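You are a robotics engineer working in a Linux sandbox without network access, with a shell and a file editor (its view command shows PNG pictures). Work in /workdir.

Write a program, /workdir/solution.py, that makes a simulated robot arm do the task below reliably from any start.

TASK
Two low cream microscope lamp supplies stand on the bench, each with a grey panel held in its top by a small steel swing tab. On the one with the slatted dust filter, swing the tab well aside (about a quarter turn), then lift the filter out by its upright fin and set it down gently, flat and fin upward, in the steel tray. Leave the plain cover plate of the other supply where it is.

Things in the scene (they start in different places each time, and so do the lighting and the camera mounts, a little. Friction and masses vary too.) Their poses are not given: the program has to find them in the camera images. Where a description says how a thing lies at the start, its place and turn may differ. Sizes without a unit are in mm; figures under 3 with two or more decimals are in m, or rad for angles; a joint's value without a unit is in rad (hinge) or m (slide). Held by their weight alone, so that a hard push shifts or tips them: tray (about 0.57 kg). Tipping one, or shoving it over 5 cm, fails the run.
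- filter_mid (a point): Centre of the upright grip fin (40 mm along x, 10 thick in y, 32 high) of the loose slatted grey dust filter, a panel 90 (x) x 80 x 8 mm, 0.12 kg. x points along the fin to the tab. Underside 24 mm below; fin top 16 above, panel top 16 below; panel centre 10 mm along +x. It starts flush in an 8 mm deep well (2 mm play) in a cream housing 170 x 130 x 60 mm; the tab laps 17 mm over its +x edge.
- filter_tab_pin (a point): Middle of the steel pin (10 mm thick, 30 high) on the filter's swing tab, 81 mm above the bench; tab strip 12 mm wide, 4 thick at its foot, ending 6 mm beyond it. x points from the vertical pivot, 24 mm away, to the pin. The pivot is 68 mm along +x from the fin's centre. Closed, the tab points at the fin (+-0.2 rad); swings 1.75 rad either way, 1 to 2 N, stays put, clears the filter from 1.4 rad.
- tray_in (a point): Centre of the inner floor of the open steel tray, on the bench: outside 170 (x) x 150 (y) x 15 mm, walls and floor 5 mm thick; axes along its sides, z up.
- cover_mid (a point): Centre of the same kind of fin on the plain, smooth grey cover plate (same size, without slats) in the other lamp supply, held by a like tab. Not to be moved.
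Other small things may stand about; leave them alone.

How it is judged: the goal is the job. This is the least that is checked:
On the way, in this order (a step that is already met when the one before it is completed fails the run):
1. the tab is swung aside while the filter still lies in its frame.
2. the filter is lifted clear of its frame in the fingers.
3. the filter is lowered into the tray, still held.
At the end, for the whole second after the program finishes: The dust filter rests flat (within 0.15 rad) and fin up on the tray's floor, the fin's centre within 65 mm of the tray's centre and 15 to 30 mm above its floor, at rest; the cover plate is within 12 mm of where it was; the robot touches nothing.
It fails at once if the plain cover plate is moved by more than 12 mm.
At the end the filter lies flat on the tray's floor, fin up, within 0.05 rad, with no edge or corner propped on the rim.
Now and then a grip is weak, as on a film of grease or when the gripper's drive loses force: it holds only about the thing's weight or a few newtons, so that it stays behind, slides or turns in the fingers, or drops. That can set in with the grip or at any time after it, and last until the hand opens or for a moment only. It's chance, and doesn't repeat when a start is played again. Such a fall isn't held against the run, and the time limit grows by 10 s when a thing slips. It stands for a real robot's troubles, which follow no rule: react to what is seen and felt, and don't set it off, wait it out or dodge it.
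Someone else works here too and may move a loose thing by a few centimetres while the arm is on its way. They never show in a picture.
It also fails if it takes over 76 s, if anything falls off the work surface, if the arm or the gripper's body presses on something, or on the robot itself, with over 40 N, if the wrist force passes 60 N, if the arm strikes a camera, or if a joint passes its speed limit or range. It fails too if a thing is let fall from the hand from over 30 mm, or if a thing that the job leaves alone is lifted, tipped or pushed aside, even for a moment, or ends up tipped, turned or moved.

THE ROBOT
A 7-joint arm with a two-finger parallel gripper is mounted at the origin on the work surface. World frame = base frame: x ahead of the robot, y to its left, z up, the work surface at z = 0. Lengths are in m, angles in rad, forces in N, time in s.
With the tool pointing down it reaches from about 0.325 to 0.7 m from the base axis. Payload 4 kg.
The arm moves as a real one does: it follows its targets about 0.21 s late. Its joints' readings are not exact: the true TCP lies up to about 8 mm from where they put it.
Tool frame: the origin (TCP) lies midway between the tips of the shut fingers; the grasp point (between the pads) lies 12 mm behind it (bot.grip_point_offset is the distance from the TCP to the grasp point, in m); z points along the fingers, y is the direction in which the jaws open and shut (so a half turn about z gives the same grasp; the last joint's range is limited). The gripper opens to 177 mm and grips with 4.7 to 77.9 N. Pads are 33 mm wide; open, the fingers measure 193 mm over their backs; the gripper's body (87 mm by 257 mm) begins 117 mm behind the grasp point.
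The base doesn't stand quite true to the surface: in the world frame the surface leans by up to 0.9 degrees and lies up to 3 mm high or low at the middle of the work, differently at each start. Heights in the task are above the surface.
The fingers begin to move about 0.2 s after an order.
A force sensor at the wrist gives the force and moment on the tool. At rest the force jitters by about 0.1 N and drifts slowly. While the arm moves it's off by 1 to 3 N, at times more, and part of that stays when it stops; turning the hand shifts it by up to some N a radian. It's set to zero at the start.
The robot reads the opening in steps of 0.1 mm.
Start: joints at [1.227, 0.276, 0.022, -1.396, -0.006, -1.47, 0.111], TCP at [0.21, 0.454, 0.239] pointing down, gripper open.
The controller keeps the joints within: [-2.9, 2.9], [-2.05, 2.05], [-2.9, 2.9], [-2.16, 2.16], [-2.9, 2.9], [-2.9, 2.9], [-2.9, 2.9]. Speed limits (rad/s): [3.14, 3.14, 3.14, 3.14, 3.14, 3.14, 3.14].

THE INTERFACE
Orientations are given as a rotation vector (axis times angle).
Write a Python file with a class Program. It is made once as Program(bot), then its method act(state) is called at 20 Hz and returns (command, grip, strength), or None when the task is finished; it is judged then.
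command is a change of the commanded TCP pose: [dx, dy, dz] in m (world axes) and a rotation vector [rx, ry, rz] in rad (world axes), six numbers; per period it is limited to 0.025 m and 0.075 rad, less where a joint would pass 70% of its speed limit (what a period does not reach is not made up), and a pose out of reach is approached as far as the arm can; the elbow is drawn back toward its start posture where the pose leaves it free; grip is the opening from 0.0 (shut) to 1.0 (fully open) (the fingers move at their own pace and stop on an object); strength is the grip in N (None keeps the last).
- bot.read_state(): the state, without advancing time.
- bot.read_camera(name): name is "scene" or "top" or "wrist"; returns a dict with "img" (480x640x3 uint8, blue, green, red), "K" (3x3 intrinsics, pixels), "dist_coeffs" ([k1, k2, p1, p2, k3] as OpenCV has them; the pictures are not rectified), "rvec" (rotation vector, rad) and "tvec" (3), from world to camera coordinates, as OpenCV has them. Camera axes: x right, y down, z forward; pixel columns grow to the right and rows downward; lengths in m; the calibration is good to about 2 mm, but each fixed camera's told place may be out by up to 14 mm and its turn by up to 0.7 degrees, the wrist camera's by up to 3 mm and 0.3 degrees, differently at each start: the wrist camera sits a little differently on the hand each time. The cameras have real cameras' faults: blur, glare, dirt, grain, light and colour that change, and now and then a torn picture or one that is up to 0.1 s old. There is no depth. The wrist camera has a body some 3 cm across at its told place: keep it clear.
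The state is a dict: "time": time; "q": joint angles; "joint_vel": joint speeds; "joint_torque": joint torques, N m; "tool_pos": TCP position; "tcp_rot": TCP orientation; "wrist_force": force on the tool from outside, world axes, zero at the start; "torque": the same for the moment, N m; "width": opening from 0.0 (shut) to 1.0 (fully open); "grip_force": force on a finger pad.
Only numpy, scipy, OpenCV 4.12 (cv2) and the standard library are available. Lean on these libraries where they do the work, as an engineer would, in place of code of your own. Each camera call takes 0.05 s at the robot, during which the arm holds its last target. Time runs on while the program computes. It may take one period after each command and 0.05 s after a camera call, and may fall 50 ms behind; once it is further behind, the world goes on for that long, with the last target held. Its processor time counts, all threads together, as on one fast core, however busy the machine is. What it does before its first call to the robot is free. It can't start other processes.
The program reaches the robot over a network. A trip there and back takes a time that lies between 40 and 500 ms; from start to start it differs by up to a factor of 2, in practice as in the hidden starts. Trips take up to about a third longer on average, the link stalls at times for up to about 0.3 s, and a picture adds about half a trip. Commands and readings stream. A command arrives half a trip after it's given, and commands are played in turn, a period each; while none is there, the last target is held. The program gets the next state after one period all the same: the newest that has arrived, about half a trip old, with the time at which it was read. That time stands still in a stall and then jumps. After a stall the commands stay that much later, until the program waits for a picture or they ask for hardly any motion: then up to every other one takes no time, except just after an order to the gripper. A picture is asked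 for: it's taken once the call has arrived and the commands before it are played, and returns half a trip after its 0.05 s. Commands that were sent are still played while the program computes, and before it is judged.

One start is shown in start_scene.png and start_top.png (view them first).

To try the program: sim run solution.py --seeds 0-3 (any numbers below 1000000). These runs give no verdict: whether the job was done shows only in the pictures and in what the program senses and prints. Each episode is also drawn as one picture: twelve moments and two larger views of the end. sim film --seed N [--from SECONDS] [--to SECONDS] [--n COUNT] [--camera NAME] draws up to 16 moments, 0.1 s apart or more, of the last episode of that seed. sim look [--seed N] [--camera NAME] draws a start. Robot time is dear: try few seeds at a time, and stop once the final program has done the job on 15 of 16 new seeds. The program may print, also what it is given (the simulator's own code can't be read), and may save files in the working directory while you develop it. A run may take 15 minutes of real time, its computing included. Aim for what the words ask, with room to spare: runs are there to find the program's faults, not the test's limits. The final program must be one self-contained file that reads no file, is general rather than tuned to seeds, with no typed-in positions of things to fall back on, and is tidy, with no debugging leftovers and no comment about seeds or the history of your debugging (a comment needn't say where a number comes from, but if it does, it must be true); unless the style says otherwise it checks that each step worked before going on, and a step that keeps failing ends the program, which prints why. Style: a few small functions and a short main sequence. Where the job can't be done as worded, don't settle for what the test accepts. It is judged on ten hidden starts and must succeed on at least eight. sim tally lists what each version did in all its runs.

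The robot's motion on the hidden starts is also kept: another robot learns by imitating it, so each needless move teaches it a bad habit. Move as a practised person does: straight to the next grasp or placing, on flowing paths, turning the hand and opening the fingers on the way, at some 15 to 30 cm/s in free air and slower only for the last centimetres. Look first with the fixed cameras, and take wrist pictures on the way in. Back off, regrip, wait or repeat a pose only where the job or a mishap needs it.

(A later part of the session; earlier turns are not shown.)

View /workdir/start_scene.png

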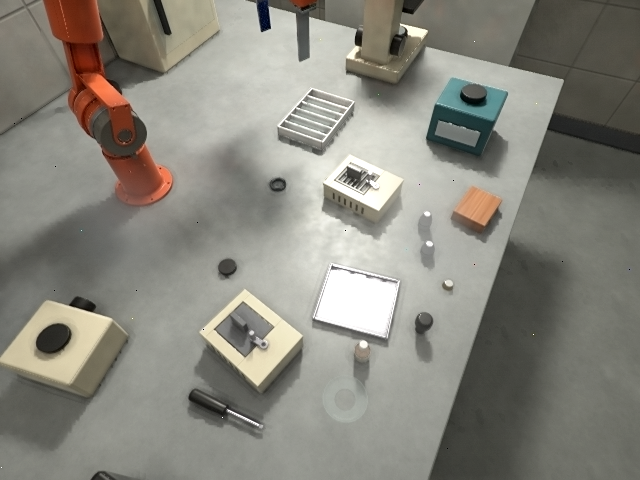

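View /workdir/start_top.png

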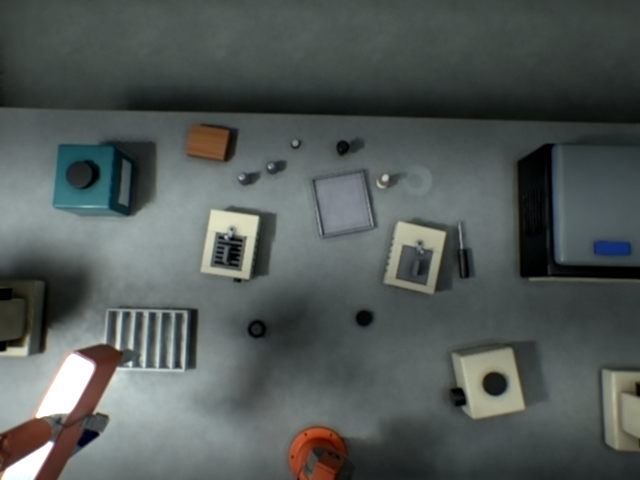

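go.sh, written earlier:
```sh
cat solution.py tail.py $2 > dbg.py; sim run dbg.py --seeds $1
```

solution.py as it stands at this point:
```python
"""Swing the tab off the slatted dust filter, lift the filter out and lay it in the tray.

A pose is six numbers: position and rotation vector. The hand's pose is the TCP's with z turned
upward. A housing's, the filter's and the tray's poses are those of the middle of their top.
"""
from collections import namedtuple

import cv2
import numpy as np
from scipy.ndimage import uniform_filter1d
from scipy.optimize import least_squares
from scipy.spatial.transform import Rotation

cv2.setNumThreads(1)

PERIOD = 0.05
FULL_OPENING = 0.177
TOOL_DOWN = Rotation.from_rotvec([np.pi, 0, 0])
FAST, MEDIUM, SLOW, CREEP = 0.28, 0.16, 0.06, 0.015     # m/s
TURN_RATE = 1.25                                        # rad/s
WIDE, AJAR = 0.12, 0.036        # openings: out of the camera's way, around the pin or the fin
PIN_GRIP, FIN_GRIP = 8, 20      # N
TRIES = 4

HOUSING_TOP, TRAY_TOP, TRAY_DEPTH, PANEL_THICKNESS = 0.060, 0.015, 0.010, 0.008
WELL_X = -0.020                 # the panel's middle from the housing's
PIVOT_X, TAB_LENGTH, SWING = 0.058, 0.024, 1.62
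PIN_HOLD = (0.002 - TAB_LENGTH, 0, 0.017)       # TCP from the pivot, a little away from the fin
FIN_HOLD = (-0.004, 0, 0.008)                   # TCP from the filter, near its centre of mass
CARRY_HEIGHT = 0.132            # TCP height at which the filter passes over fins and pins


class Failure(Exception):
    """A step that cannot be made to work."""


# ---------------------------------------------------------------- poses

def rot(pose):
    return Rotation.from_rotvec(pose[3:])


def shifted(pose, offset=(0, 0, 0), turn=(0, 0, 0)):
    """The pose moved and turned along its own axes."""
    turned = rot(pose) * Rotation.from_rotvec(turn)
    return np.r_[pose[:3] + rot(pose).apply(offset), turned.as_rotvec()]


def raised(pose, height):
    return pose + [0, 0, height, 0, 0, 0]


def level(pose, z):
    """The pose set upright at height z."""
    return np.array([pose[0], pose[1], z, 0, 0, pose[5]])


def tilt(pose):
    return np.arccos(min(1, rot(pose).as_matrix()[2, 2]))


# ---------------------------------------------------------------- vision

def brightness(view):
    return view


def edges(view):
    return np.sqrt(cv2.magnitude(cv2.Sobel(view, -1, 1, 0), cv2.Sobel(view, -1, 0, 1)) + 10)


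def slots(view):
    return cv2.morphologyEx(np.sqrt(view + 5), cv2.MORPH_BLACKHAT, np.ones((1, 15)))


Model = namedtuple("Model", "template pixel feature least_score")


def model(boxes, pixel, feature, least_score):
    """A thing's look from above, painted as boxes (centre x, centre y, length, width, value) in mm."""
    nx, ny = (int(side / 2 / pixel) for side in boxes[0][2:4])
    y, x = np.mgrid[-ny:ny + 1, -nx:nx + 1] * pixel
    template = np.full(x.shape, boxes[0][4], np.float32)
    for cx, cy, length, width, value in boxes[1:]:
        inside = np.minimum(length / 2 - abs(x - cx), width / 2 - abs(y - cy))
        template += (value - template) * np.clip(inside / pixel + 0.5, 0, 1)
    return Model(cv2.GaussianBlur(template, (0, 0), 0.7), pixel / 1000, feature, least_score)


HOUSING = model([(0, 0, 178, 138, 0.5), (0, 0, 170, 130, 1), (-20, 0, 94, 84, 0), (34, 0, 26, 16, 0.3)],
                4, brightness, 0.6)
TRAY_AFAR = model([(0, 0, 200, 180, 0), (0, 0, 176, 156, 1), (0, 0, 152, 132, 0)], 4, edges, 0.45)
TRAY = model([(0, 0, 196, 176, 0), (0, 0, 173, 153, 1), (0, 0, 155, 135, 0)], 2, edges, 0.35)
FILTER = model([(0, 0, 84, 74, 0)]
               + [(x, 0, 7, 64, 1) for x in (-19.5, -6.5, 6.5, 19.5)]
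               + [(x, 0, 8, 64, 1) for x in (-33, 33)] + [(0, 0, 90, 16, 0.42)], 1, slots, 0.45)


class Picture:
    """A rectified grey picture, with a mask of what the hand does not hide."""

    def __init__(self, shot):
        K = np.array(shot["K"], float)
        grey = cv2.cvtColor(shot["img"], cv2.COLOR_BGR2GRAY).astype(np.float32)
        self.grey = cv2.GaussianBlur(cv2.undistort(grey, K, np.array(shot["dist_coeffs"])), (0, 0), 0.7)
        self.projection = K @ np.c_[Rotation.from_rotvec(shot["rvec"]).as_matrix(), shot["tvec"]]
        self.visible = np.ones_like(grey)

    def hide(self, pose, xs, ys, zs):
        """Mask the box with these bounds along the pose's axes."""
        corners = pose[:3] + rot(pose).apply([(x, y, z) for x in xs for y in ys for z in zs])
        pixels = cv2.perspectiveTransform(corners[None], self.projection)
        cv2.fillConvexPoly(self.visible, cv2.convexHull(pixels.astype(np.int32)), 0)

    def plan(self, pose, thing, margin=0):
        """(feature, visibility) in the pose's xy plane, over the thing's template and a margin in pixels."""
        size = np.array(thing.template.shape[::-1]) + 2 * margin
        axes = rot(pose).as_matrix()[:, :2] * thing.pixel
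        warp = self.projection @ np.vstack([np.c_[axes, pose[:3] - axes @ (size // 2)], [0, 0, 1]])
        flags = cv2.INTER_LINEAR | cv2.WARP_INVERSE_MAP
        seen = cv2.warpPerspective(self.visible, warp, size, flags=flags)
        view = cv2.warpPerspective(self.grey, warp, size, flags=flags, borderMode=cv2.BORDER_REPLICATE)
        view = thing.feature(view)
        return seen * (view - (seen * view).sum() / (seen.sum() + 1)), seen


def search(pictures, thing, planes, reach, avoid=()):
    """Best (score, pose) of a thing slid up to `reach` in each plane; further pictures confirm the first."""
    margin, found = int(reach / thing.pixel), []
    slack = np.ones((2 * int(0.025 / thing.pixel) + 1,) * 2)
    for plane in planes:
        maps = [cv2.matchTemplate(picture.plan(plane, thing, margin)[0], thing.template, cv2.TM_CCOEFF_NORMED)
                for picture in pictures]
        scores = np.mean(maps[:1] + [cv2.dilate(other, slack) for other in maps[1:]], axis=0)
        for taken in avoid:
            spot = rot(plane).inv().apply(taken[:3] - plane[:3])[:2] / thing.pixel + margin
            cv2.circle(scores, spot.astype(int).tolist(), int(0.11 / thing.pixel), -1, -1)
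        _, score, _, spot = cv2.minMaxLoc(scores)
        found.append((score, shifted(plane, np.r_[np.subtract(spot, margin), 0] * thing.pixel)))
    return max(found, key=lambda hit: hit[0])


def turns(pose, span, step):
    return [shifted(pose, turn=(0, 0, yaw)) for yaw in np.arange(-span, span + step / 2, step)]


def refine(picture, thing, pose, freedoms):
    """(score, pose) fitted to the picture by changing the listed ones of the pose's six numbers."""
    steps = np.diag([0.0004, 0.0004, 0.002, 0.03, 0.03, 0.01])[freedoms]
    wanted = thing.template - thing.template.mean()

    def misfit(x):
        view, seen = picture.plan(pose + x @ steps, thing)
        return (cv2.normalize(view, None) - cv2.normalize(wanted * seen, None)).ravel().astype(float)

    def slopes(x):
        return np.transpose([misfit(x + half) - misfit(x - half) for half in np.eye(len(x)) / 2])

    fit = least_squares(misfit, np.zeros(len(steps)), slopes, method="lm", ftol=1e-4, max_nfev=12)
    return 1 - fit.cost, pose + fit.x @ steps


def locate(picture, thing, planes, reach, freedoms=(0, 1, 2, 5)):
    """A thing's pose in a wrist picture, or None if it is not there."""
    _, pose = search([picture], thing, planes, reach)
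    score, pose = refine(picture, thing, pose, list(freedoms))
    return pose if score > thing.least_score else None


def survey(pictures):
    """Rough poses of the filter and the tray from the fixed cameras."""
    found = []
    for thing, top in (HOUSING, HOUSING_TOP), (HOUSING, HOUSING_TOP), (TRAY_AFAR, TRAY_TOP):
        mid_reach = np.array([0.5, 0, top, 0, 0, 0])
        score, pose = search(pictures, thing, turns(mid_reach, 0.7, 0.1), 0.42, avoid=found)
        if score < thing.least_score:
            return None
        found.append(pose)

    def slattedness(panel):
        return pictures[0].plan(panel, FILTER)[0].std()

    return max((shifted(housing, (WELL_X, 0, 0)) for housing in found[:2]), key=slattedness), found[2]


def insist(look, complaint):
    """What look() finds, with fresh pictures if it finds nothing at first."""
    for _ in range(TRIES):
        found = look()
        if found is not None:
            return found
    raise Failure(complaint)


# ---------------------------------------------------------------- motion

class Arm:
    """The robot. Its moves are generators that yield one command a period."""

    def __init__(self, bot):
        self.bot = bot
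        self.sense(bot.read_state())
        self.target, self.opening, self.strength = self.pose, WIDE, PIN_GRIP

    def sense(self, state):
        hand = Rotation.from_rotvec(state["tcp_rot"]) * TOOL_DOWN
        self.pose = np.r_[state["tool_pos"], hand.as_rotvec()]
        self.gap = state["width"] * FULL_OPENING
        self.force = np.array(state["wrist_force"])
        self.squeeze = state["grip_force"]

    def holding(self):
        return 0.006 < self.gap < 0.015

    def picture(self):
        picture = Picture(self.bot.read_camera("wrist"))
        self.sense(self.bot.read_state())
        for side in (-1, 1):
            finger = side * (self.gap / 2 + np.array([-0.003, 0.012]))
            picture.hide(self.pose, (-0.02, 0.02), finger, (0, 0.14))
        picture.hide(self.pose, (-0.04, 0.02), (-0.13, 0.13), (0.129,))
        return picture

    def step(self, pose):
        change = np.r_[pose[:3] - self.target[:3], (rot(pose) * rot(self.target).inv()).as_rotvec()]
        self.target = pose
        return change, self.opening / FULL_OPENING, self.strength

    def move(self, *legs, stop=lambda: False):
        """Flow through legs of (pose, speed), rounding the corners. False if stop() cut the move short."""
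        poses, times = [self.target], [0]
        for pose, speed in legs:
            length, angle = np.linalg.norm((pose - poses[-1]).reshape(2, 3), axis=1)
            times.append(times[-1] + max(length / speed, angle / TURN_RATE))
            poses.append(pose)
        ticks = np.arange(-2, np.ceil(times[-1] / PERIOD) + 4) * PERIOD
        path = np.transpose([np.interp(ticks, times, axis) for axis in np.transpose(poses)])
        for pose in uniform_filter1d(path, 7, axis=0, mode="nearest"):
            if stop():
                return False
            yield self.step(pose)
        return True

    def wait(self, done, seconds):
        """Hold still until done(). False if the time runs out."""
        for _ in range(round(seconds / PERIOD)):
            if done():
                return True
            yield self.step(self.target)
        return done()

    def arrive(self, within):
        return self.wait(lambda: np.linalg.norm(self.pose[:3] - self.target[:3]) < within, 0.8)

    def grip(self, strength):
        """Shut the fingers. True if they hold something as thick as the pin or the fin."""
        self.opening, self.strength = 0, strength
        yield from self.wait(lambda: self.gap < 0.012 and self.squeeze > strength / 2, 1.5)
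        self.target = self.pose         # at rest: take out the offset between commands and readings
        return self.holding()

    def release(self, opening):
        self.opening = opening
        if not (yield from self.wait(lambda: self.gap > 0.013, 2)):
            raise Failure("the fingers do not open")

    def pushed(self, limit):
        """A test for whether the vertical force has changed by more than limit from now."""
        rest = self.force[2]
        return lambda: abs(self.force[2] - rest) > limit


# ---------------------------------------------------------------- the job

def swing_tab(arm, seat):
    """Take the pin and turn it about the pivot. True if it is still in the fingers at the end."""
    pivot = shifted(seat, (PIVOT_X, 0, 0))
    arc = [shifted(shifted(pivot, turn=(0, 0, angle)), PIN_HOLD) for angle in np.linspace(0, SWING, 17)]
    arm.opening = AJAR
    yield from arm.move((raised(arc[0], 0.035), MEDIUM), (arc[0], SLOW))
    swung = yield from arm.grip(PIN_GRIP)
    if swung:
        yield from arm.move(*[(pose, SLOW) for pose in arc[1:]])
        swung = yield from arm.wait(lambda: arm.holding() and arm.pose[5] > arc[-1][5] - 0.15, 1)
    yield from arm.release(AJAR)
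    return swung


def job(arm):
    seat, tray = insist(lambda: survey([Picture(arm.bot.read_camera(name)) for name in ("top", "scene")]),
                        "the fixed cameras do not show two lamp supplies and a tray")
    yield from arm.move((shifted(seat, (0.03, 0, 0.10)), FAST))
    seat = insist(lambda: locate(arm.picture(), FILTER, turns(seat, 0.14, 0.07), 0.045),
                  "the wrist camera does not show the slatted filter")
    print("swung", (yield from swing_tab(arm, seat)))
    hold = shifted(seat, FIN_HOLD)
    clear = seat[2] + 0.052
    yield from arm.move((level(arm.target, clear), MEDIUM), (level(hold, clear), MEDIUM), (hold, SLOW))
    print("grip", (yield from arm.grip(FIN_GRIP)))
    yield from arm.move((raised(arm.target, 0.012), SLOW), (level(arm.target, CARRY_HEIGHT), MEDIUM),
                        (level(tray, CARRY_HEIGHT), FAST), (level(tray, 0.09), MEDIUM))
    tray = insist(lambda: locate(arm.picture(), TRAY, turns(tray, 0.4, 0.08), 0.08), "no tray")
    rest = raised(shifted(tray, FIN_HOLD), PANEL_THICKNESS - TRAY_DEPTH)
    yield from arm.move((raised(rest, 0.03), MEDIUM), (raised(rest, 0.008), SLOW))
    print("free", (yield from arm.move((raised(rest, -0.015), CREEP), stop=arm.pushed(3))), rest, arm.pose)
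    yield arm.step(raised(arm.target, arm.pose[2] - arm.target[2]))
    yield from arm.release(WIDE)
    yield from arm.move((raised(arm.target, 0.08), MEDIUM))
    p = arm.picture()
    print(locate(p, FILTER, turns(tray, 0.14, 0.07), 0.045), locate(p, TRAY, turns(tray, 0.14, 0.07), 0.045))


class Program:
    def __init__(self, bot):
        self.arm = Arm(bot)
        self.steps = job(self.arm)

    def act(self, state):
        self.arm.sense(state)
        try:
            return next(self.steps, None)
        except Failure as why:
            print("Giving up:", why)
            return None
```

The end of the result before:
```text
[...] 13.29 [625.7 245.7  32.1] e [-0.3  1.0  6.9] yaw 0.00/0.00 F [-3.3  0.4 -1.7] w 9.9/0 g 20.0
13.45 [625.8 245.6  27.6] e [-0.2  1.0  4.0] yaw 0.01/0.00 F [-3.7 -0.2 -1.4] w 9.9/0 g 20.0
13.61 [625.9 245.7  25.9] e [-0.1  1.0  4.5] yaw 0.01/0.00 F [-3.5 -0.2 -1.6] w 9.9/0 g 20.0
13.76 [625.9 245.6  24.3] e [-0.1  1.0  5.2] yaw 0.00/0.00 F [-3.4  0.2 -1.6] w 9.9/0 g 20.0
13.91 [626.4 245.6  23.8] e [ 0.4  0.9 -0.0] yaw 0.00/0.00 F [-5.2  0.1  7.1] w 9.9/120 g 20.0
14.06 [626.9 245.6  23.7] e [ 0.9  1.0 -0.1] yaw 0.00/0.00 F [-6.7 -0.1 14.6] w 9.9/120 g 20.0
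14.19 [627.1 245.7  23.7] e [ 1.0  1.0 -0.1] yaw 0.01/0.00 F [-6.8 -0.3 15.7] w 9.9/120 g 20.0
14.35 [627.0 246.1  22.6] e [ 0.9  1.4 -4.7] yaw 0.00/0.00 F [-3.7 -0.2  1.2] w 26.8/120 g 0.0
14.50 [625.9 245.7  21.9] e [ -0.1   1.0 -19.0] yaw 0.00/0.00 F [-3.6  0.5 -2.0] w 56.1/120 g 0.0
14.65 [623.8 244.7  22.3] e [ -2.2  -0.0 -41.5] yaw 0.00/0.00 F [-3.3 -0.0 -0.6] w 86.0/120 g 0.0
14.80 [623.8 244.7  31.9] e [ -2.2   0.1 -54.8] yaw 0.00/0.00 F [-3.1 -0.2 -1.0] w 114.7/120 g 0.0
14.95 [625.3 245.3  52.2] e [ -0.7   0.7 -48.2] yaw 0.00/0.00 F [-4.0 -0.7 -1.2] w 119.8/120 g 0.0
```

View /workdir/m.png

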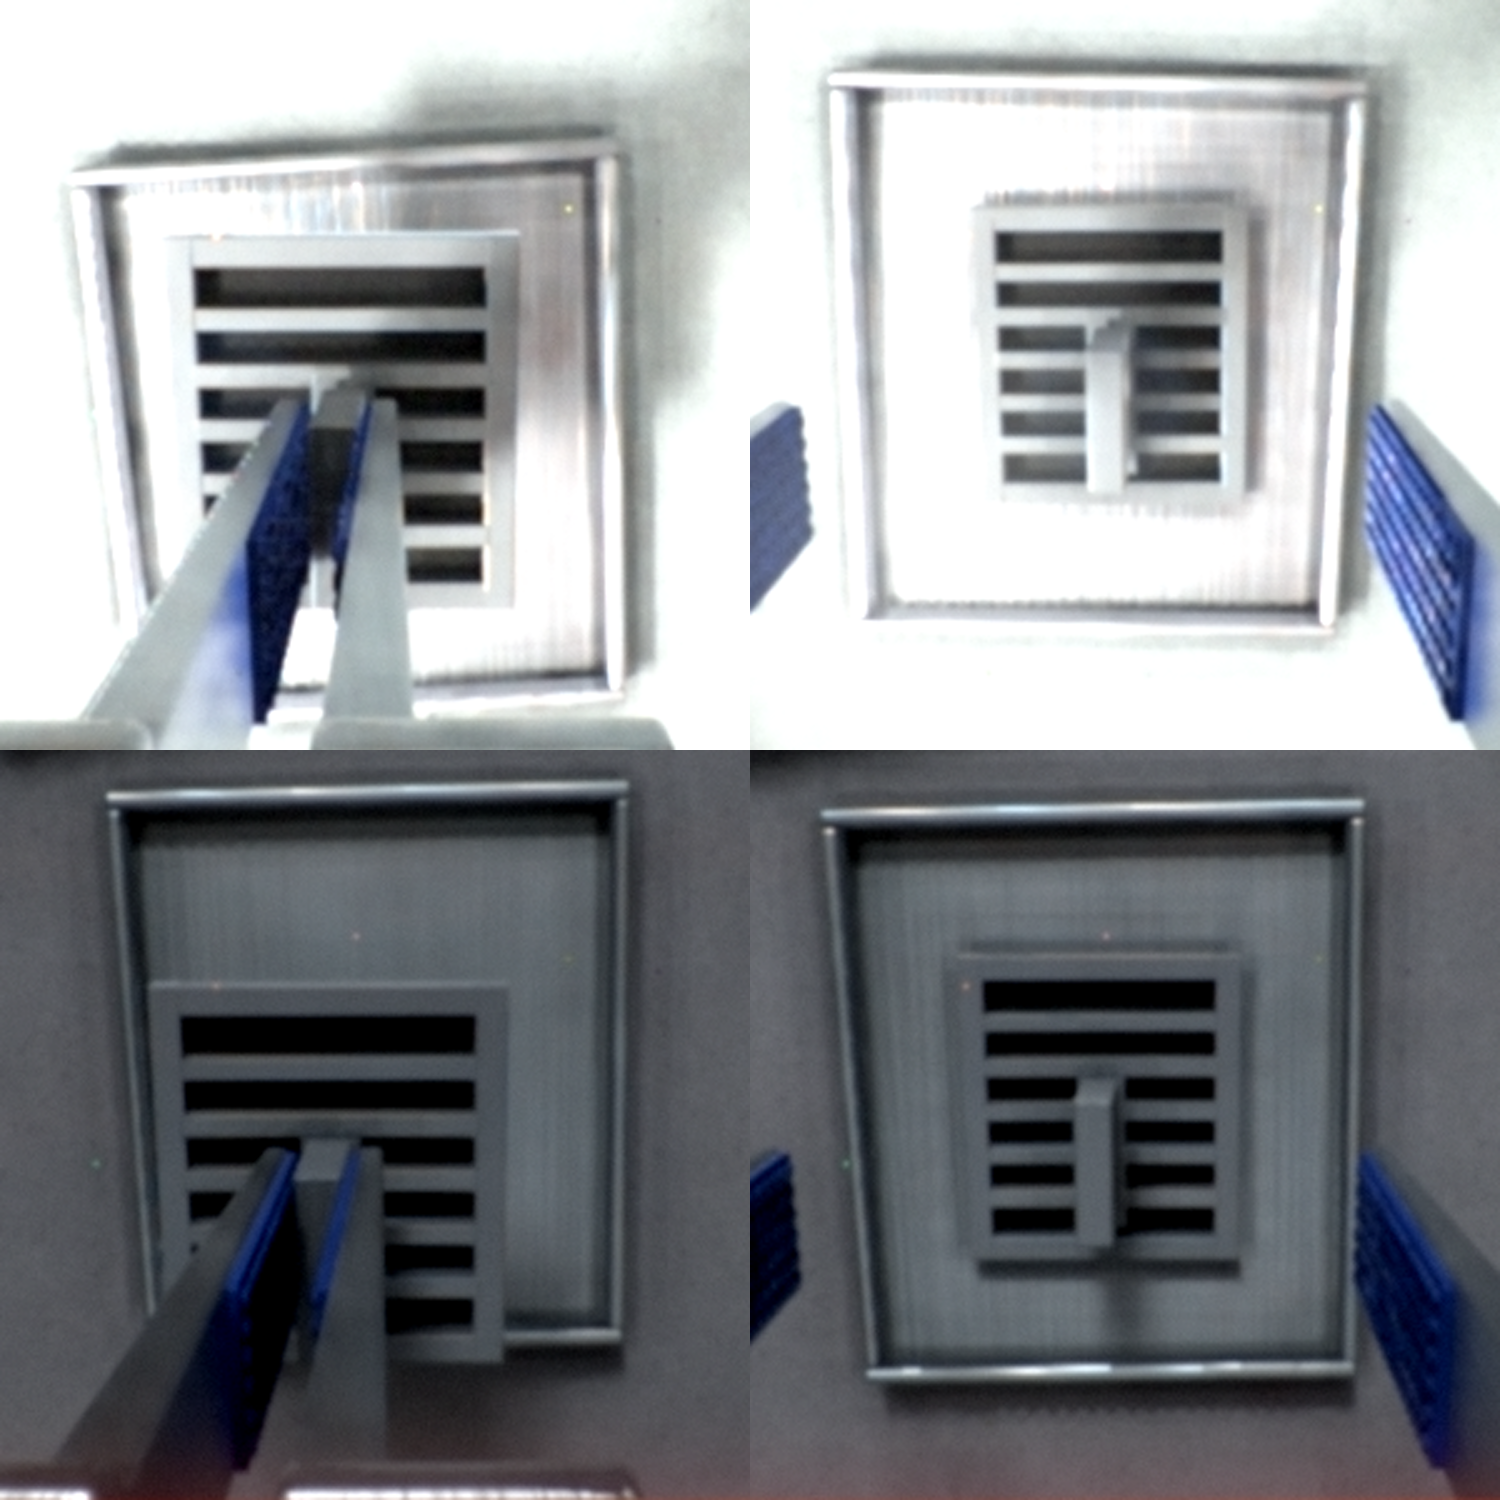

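```bash
cd /workdir; python3 - <<'E'
s=open('solution.py').read()
s=s[:s.index("# ---------------------------------------------------------------- motion")]
s=s.replace("0.06, 0.015     # m/s","0.06, 0.012     # m/s").replace("PIN_GRIP, FIN_GRIP = 8, 20","PIN_GRIP, FIN_GRIP = 6, 20")
s=s.replace("FULL_OPENING = 0.177\n","FULL_OPENING = 0.177\nSTART = (0.21, 0.454, 0.239)    # where the TCP is commanded at first; the readings there are a few mm off\n")
s=s.replace('''def slots(view):''','''def crests(view):
    return np.tanh((view - cv2.GaussianBlur(view, (0, 0), 2.5)) / 12)


def slots(view):''')
s=s.replace("TRAY = model([(0, 0, 196, 176, 0), (0, 0, 173, 153, 1), (0, 0, 155, 135, 0)], 2, edges, 0.35)",
"""TRAY = model([(0, 0, 186, 166, 0), (0, 0, 178, 158, -0.4), (0, 0, 169, 149, 1), (0, 0, 161, 141, -0.6),
              (0, 0, 152, 132, 0)], 1.5, crests, 0.3)""")
s=s.replace("7, 64, 1","7, 65, 1").replace("(x, 0, 8, 64, 1) for x in (-33, 33)","(x, 0, 8.5, 65, 1) for x in (-33.3, 33.3)").replace("(-19.5, -6.5, 6.5, 19.5)","(-19.5, -6.5, 6.5, 19.5)")
s+='''# ---------------------------------------------------------------- motion

class Arm:
    """The robot. Its moves are generators that yield one command a period."""

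    def __init__(self, bot):
        self.bot = bot
        self.upward_forces = deque(maxlen=8)
        self.sense(bot.read_state())
        self.target, self.opening, self.strength = np.r_[START, 0, 0, self.pose[5]], WIDE, PIN_GRIP

    def sense(self, state):
        hand = Rotation.from_rotvec(state["tcp_rot"]) * TOOL_DOWN
        self.pose = np.r_[state["tool_pos"], hand.as_rotvec()]
        self.gap = state["width"] * FULL_OPENING
        self.squeeze = state["grip_force"]
        self.upward_forces.append(state["wrist_force"][2])

    def empty(self):
        """True unless the fingers are on something as thick as the pin or the fin."""
        return not 0.007 < self.gap < 0.013

    def pushed(self, limit):
        """A test for whether the vertical force has changed by more than limit from now."""
        rest = np.median(self.upward_forces)
        return lambda: abs(self.upward_forces[-1] - rest) > limit

    def picture(self):
        picture = Picture(self.bot.read_camera("wrist"))
        self.sense(self.bot.read_state())
        for side in (-1, 1):
            finger = side * (self.gap / 2 + np.array([-0.003, 0.012]))
            picture.hide(self.pose, (-0.02, 0.02), finger, (0, 0.14))
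        picture.hide(self.pose, (-0.04, 0.02), (-0.13, 0.13), (0.129,))
        return picture

    def step(self, pose):
        change = np.r_[pose[:3] - self.target[:3], (rot(pose) * rot(self.target).inv()).as_rotvec()]
        self.target = pose
        return change, self.opening / FULL_OPENING, self.strength

    def wait(self, done, seconds):
        """Hold the target until done(). False if the time runs out."""
        for _ in range(round(seconds / PERIOD)):
            if done():
                break
            yield self.step(self.target)
        return done()

    def move(self, *legs, stop=lambda: False):
        """Flow through legs of (pose, speed), rounding the corners. False if stop() cut the move short."""
        poses, times = [self.target], [0]
        for pose, speed in legs:
            times.append(times[-1] + max(apart(pose, poses[-1]) / (speed, TURN_RATE)))
            poses.append(pose)
        ticks = np.arange(-2, np.ceil(times[-1] / PERIOD) + 4) * PERIOD
        path = np.transpose([np.interp(ticks, times, axis) for axis in np.transpose(poses)])
        for pose in uniform_filter1d(path, 7, axis=0, mode="nearest"):
            if stop():
                return False
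            yield self.step(pose)
        yield from self.wait(lambda: stop() or all(apart(self.pose, self.target) < (0.01, 0.12)), 1.5)
        return not stop()

    def ease(self):
        """Take back what the target has run ahead of the hand in height, so that it stops pressing."""
        yield self.step(raised(self.target, np.clip(self.pose[2] + 0.001 - self.target[2], -0.02, 0.02)))

    def grip(self, strength):
        """Shut the fingers. True if they hold something."""
        self.opening, self.strength = 0, strength
        yield from self.wait(lambda: self.gap < 0.011 and self.squeeze > strength / 2, 1.2)
        return not self.empty()

    def release(self, opening):
        self.opening = opening
        if not (yield from self.wait(lambda: self.gap > 0.013, 2)):
            raise Failure("the fingers do not open")


# ---------------------------------------------------------------- the job

def take(arm, hold, strength):
    """Come down around the pin or the fin and shut the fingers. True if they hold it."""
    above = shifted(hold, (0, 0, 0.04))
    clear = raised(arm.target, max(0, above[2] - arm.target[2]))
    arm.opening = AJAR
    if (yield from arm.move((clear, MEDIUM), (above, MEDIUM), (hold, SLOW),
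                            stop=lambda: arm.upward_forces[-1] > BUMP)):
        return (yield from arm.grip(strength))
    yield from arm.ease()
    return False


def look_from_above(arm, spot, height):
    """Bring the open hand over a spot, out of the wrist camera's way."""
    yield from arm.release(WIDE)
    clear = raised(arm.target, max(0, min(height, CARRY_HEIGHT) - arm.target[2]))
    yield from arm.move((clear, MEDIUM), (level(spot, height), FAST))


def swing_tab(arm, seat):
    """Take the pin and turn with it about the pivot. Gives the filter's pose as seen from close by."""
    angle = 0
    for _ in range(TRIES):
        yield from look_from_above(arm, shifted(seat, (PIVOT_X - TAB_LENGTH, 0, 0)), LOOK_HEIGHT)
        seat = insist(lambda: locate(arm.picture(), FILTER, turns(seat, 0.14, 0.07), 0.045),
                      "the wrist camera does not show the slatted filter")
        pivot = shifted(seat, (PIVOT_X, 0, 0))
        arc = [shifted(shifted(pivot, turn=(0, 0, a)), PIN_HOLD) for a in np.linspace(angle, SWING, 17)]
        if (yield from take(arm, arc[0], PIN_GRIP)):
            kept = yield from arm.move(*[(pose, SLOW) for pose in arc[1:]], stop=arm.empty)
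            angle = arm.pose[5] - seat[5]
            if kept and angle > SWING - 0.15:
                yield from arm.release(AJAR)
                return seat
    raise Failure("the tab cannot be swung aside")


def carry(arm, tray):
    """Lift the filter straight out and bring it over the tray. False if it sticks or is lost on the way."""
    out = raised(arm.target, 0.012)
    height = max(CARRY_HEIGHT, out[2] + 0.03)
    return arm.move((out, SLOW), (level(out, height), MEDIUM), (level(tray, height), FAST),
                    (level(tray, 0.09), MEDIUM), stop=lambda: arm.empty() or arm.upward_forces[-1] < -BUMP)


def aim_at_tray(arm, tray):
    """The tray's pose now, and the hand's pose that rests the held filter in its middle."""
    picture = arm.picture()
    expected = shifted(arm.pose, np.negative(FIN_HOLD))
    held = locate(picture, FILTER, [expected, raised(expected, -0.012)], 0.006)
    held = expected if held is None else held
    picture.hide(held, (-0.048, 0.048), (-0.043, 0.043), (0, -PANEL_THICKNESS))
    tray = locate(picture, TRAY, turns(tray, 0.4, 0.05), 0.08)
    if tray is None:
        return None
    rest = tray[2] - TRAY_DEPTH + PANEL_THICKNESS + arm.pose[2] - held[2]
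    return tray, level(shifted(tray, FIN_HOLD), rest)


def set_down(arm, rest):
    """Lower the filter until the wrist feels the tray. True if it was still held then."""
    pushed = arm.pushed(TOUCH)
    unmet = yield from arm.move((raised(rest, 0.03), MEDIUM), (raised(rest, 0.008), SLOW),
                                (raised(rest, -0.01), CREEP),
                                stop=lambda: arm.empty() or (pushed() and arm.pose[2] < rest[2] + 0.025))
    yield from arm.ease()
    return not arm.empty()


def find_filter(picture, spot):
    """The filter's pose, first sought lying flat just under the spot, then at any height, turn and lean."""
    panel = locate(picture, FILTER, turns(level(spot, TRAY_TOP), 0.1, 0.1), 0.02, ALL_SIX)
    if panel is None:
        planes = [plane for z in (0.012, 0.04, 0.065, 0.09) for plane in turns(level(spot, z), 1.5, 0.15)]
        panel = locate(picture, FILTER, planes, 0.13, ALL_SIX)
    return panel


def lies_in(panel, tray):
    corners = [shifted(panel, (x, y, 0))[:3] - tray[:3] for x in (-0.045, 0.045) for y in (-0.04, 0.04)]
    return np.all(abs(rot(tray).inv().apply(corners)) < (0.079, 0.069, 0.015))


def inspect(arm, spot, tray):
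    """The filter's pose, and whether it lies on the tray's floor."""
    picture = arm.picture()
    panel = find_filter(picture, spot)
    if panel is None:
        return None
    picture.hide(panel, (-0.045, 0.045), (-0.04, 0.04), (0,))
    tray = locate(picture, TRAY, turns(tray, 0.4, 0.05), 0.05)
    return panel, tray is not None and lies_in(panel, tray)


def job(arm):
    panel, tray = insist(lambda: survey([Picture(arm.bot.read_camera(name)) for name in ("top", "scene")]),
                         "the fixed cameras do not show two lamp supplies and a tray")
    panel = yield from swing_tab(arm, panel)
    for _ in range(TRIES):
        placed = False
        if (yield from take(arm, shifted(panel, FIN_HOLD), FIN_GRIP)) and (yield from carry(arm, tray)):
            tray, rest = insist(lambda: aim_at_tray(arm, tray), "the wrist camera does not show the tray")
            placed = yield from set_down(arm, rest)
        spot = arm.pose
        yield from look_from_above(arm, spot, 0.10 if placed else LOOK_HEIGHT)
        panel, in_tray = insist(lambda: inspect(arm, spot, tray), "the filter is not to be seen, fin up")
        if placed and in_tray:
            print("The filter lies in the tray.")
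            return
        if tilt(panel) < 0.1:
            panel = level(panel, panel[2])
    raise Failure("the filter cannot be brought into the tray")


class Program:
    def __init__(self, bot):
        self.arm = Arm(bot)
        self.steps = job(self.arm)

    def act(self, state):
        self.arm.sense(state)
        try:
            return next(self.steps, None)
        except Failure as why:
            print("Giving up:", why)
            return None
'''
s=s.replace("import namedtuple","import deque, namedtuple").replace("TRIES = 4\n","TOUCH, BUMP = 5, 15             # N: the filter meets the tray; the hand meets something it should not\nTRIES = 4\nALL_SIX = range(6)\n")
s=s.replace("CARRY_HEIGHT = 0.132 ","LOOK_HEIGHT = 0.16\nCARRY_HEIGHT = 0.132 ").replace("FIN_HOLD = (-0.004, 0, 0.008)","FIN_HOLD = (-0.004, 0, 0.009)")
s=s.replace('''def tilt(pose):''','''def apart(a, b):
    """Distance and angle between two poses."""
    return np.linalg.norm((a - b).reshape(2, 3), axis=1)


def tilt(pose):''')
open('solution.py','w').write(s)
E
cat >> tail.py <<'E'
_sd=set_down
def set_down(arm,rest):
    r=yield from _sd(arm,rest); print(f'  touch {r} {(arm.pose[2]-rest[2])*1e3:.1f} mm above expected, F {arm.upward_forces[-1]:.1f}'); return r
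_c=carry
def carry(arm,tray):
    r=yield from _c(arm,tray)
    if not r: print('  CARRY STOPPED',_L['log'][-1][0]['time'],arm.pose,arm.gap,arm.upward_forces[-1])
    return r
E
cat > tabshot.py <<'E'
_t=take
def take(arm,hold,s):
    r=yield from _t(arm,hold,s)
    if s==FIN_GRIP: arm.bot.read_camera('wrist'); _L.setdefault('tab',len(_L['shots'])-1)
    return r
E
sh go.sh 0-5 tabshot.py | grep -v drawn
```

```text
seed 0: ran (21.67 s, 0.34 s of it while the program computed)
  peaks (forces smoothed over 0.04 s; joint_speed as a share of its limit): {'wrist_N': 22.07, 'joint_speed': 0.38}
  printed:
      t=4.1 filter 0.88 [ 523.8 -211.5   61.3    0.     0.  -232.1]
      t=15.6 filter 0.88 [ 555.8  338.3   83.1   -0.5   -2.2 -298. ]
      t=15.6 tray 0.71 [ 529.8  345.5   14.8    0.     0.  -240.7]
      touch True 5.6 mm above expected, F 10.9
      t=19.2 filter 0.85 [ 531.   344.9   19.9   37.6  -18.  -245.3]
      t=19.2 tray 0.66 [ 529.8  345.5   17.3    0.     0.  -241.9]
    The filter lies in the tray.
    log 61227
seed 1: ran (18.17 s, 0.35 s of it while the program computed)
  peaks (forces smoothed over 0.04 s; joint_speed as a share of its limit): {'wrist_N': 13.21, 'joint_speed': 0.38}
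  printed:
      t=3.0 filter 0.91 [504.    0.3  60.6   0.    0.  230.1]
      t=12.8 filter 0.91 [624.3 254.1  83.7  -0.9   1.2  -1.6]
      t=12.8 tray 0.71 [630.6 247.3  10.2   0.    0.   25.7]
      touch True 3.7 mm above expected, F 6.5
      t=16.0 filter 0.89 [631.6 249.4  12.3  15.5 -34.2  19.7]
      t=16.0 tray 0.69 [630.8 247.5  11.2   0.    0.   24. ]
    The filter lies in the tray.
    log 03700
seed 2: ran (19.12 s, 0.36 s of it while the program computed)
  peaks (forces smoothed over 0.04 s; joint_speed as a share of its limit): {'wrist_N': 24.72, 'joint_speed': 0.4}; upsets: ['tray was moved 19 mm at 12.8 s']
  printed:
      t=2.5 filter 0.85 [ 495.5  240.7   60.9    0.     0.  -200.4]
      t=13.6 filter 0.91 [ 439.  -244.8   84.8    1.7   -1.6 -202.8]
      t=13.6 tray 0.76 [ 442.  -249.2    8.4    0.     0.  -172.2]
      touch True 3.3 mm above expected, F 11.4
      t=16.8 filter 0.86 [ 442.7 -250.5    9.7   40.8  -20.8 -181.8]
      t=16.8 tray 0.73 [ 442.  -249.1    8.1    0.     0.  -171.5]
    The filter lies in the tray.
    log 81188
seed 3: ran (20.74 s, 0.36 s of it while the program computed)
  peaks (forces smoothed over 0.04 s; joint_speed as a share of its limit): {'wrist_N': 31.67, 'joint_speed': 0.39}; upsets: ['tray was moved 25 mm at 2.0 s']
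  printed:
      t=3.3 filter 0.86 [485.6   2.2  57.2   0.    0.   43. ]
      t=13.9 filter 0.90 [544.9 244.1  82.    0.2  -0.8   1.3]
      t=13.9 tray 0.63 [519.4 282.7  11.7   0.    0.   14.3]
      touch True 1.2 mm above expected, F 12.0
      t=18.2 filter 0.86 [520.3 283.1  12.   48.1 -44.7   8.9]
      t=18.2 tray 0.63 [519.3 282.6  10.7   0.    0.   14.4]
    The filter lies in the tray.
    log 07906
seed 4: ran (20.22 s, 0.35 s of it while the program computed)
  peaks (forces smoothed over 0.04 s; joint_speed as a share of its limit): {'wrist_N': 21.59, 'joint_speed': 0.43}
  printed:
      t=2.6 filter 0.87 [ 552.5  251.1   55.9    0.     0.  -205.4]
      t=14.4 filter 0.91 [ 505.9 -331.2   88.2    0.9    1.4   -0.1]
      t=14.4 tray 0.71 [ 508.5 -332.8   14.5    0.     0.    -6. ]
      touch True 2.9 mm above expected, F 9.3
      t=18.0 filter 0.87 [ 510.8 -333.    15.9   17.5  -16.5  -10.7]
      t=18.0 tray 0.69 [ 508.5 -332.8   14.7    0.     0.    -5.7]
    The filter lies in the tray.
    log 04761
seed 5: ran (19.02 s, 0.33 s of it while the program computed)
  peaks (forces smoothed over 0.04 s; joint_speed as a share of its limit): {'wrist_N': 23.78, 'joint_speed': 0.42}
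  printed:
      t=3.8 filter 0.81 [ 488.6 -213.7   56.9    0.     0.  -106. ]
      t=13.5 filter 0.83 [ 565.6  -40.1   81.2   -0.2   -1.1 -107.8]
      t=13.5 tray 0.72 [ 577.   -27.9    9.     0.     0.  -131.6]
      touch True 5.1 mm above expected, F 13.9
      t=16.9 filter 0.80 [ 578.3  -28.8   12.3  -13.5  -26.2 -124. ]
      t=16.9 tray 0.65 [ 576.7  -28.2   10.3    0.     0.  -128.6]
    The filter lies in the tray.
    log 93877
6 run
```

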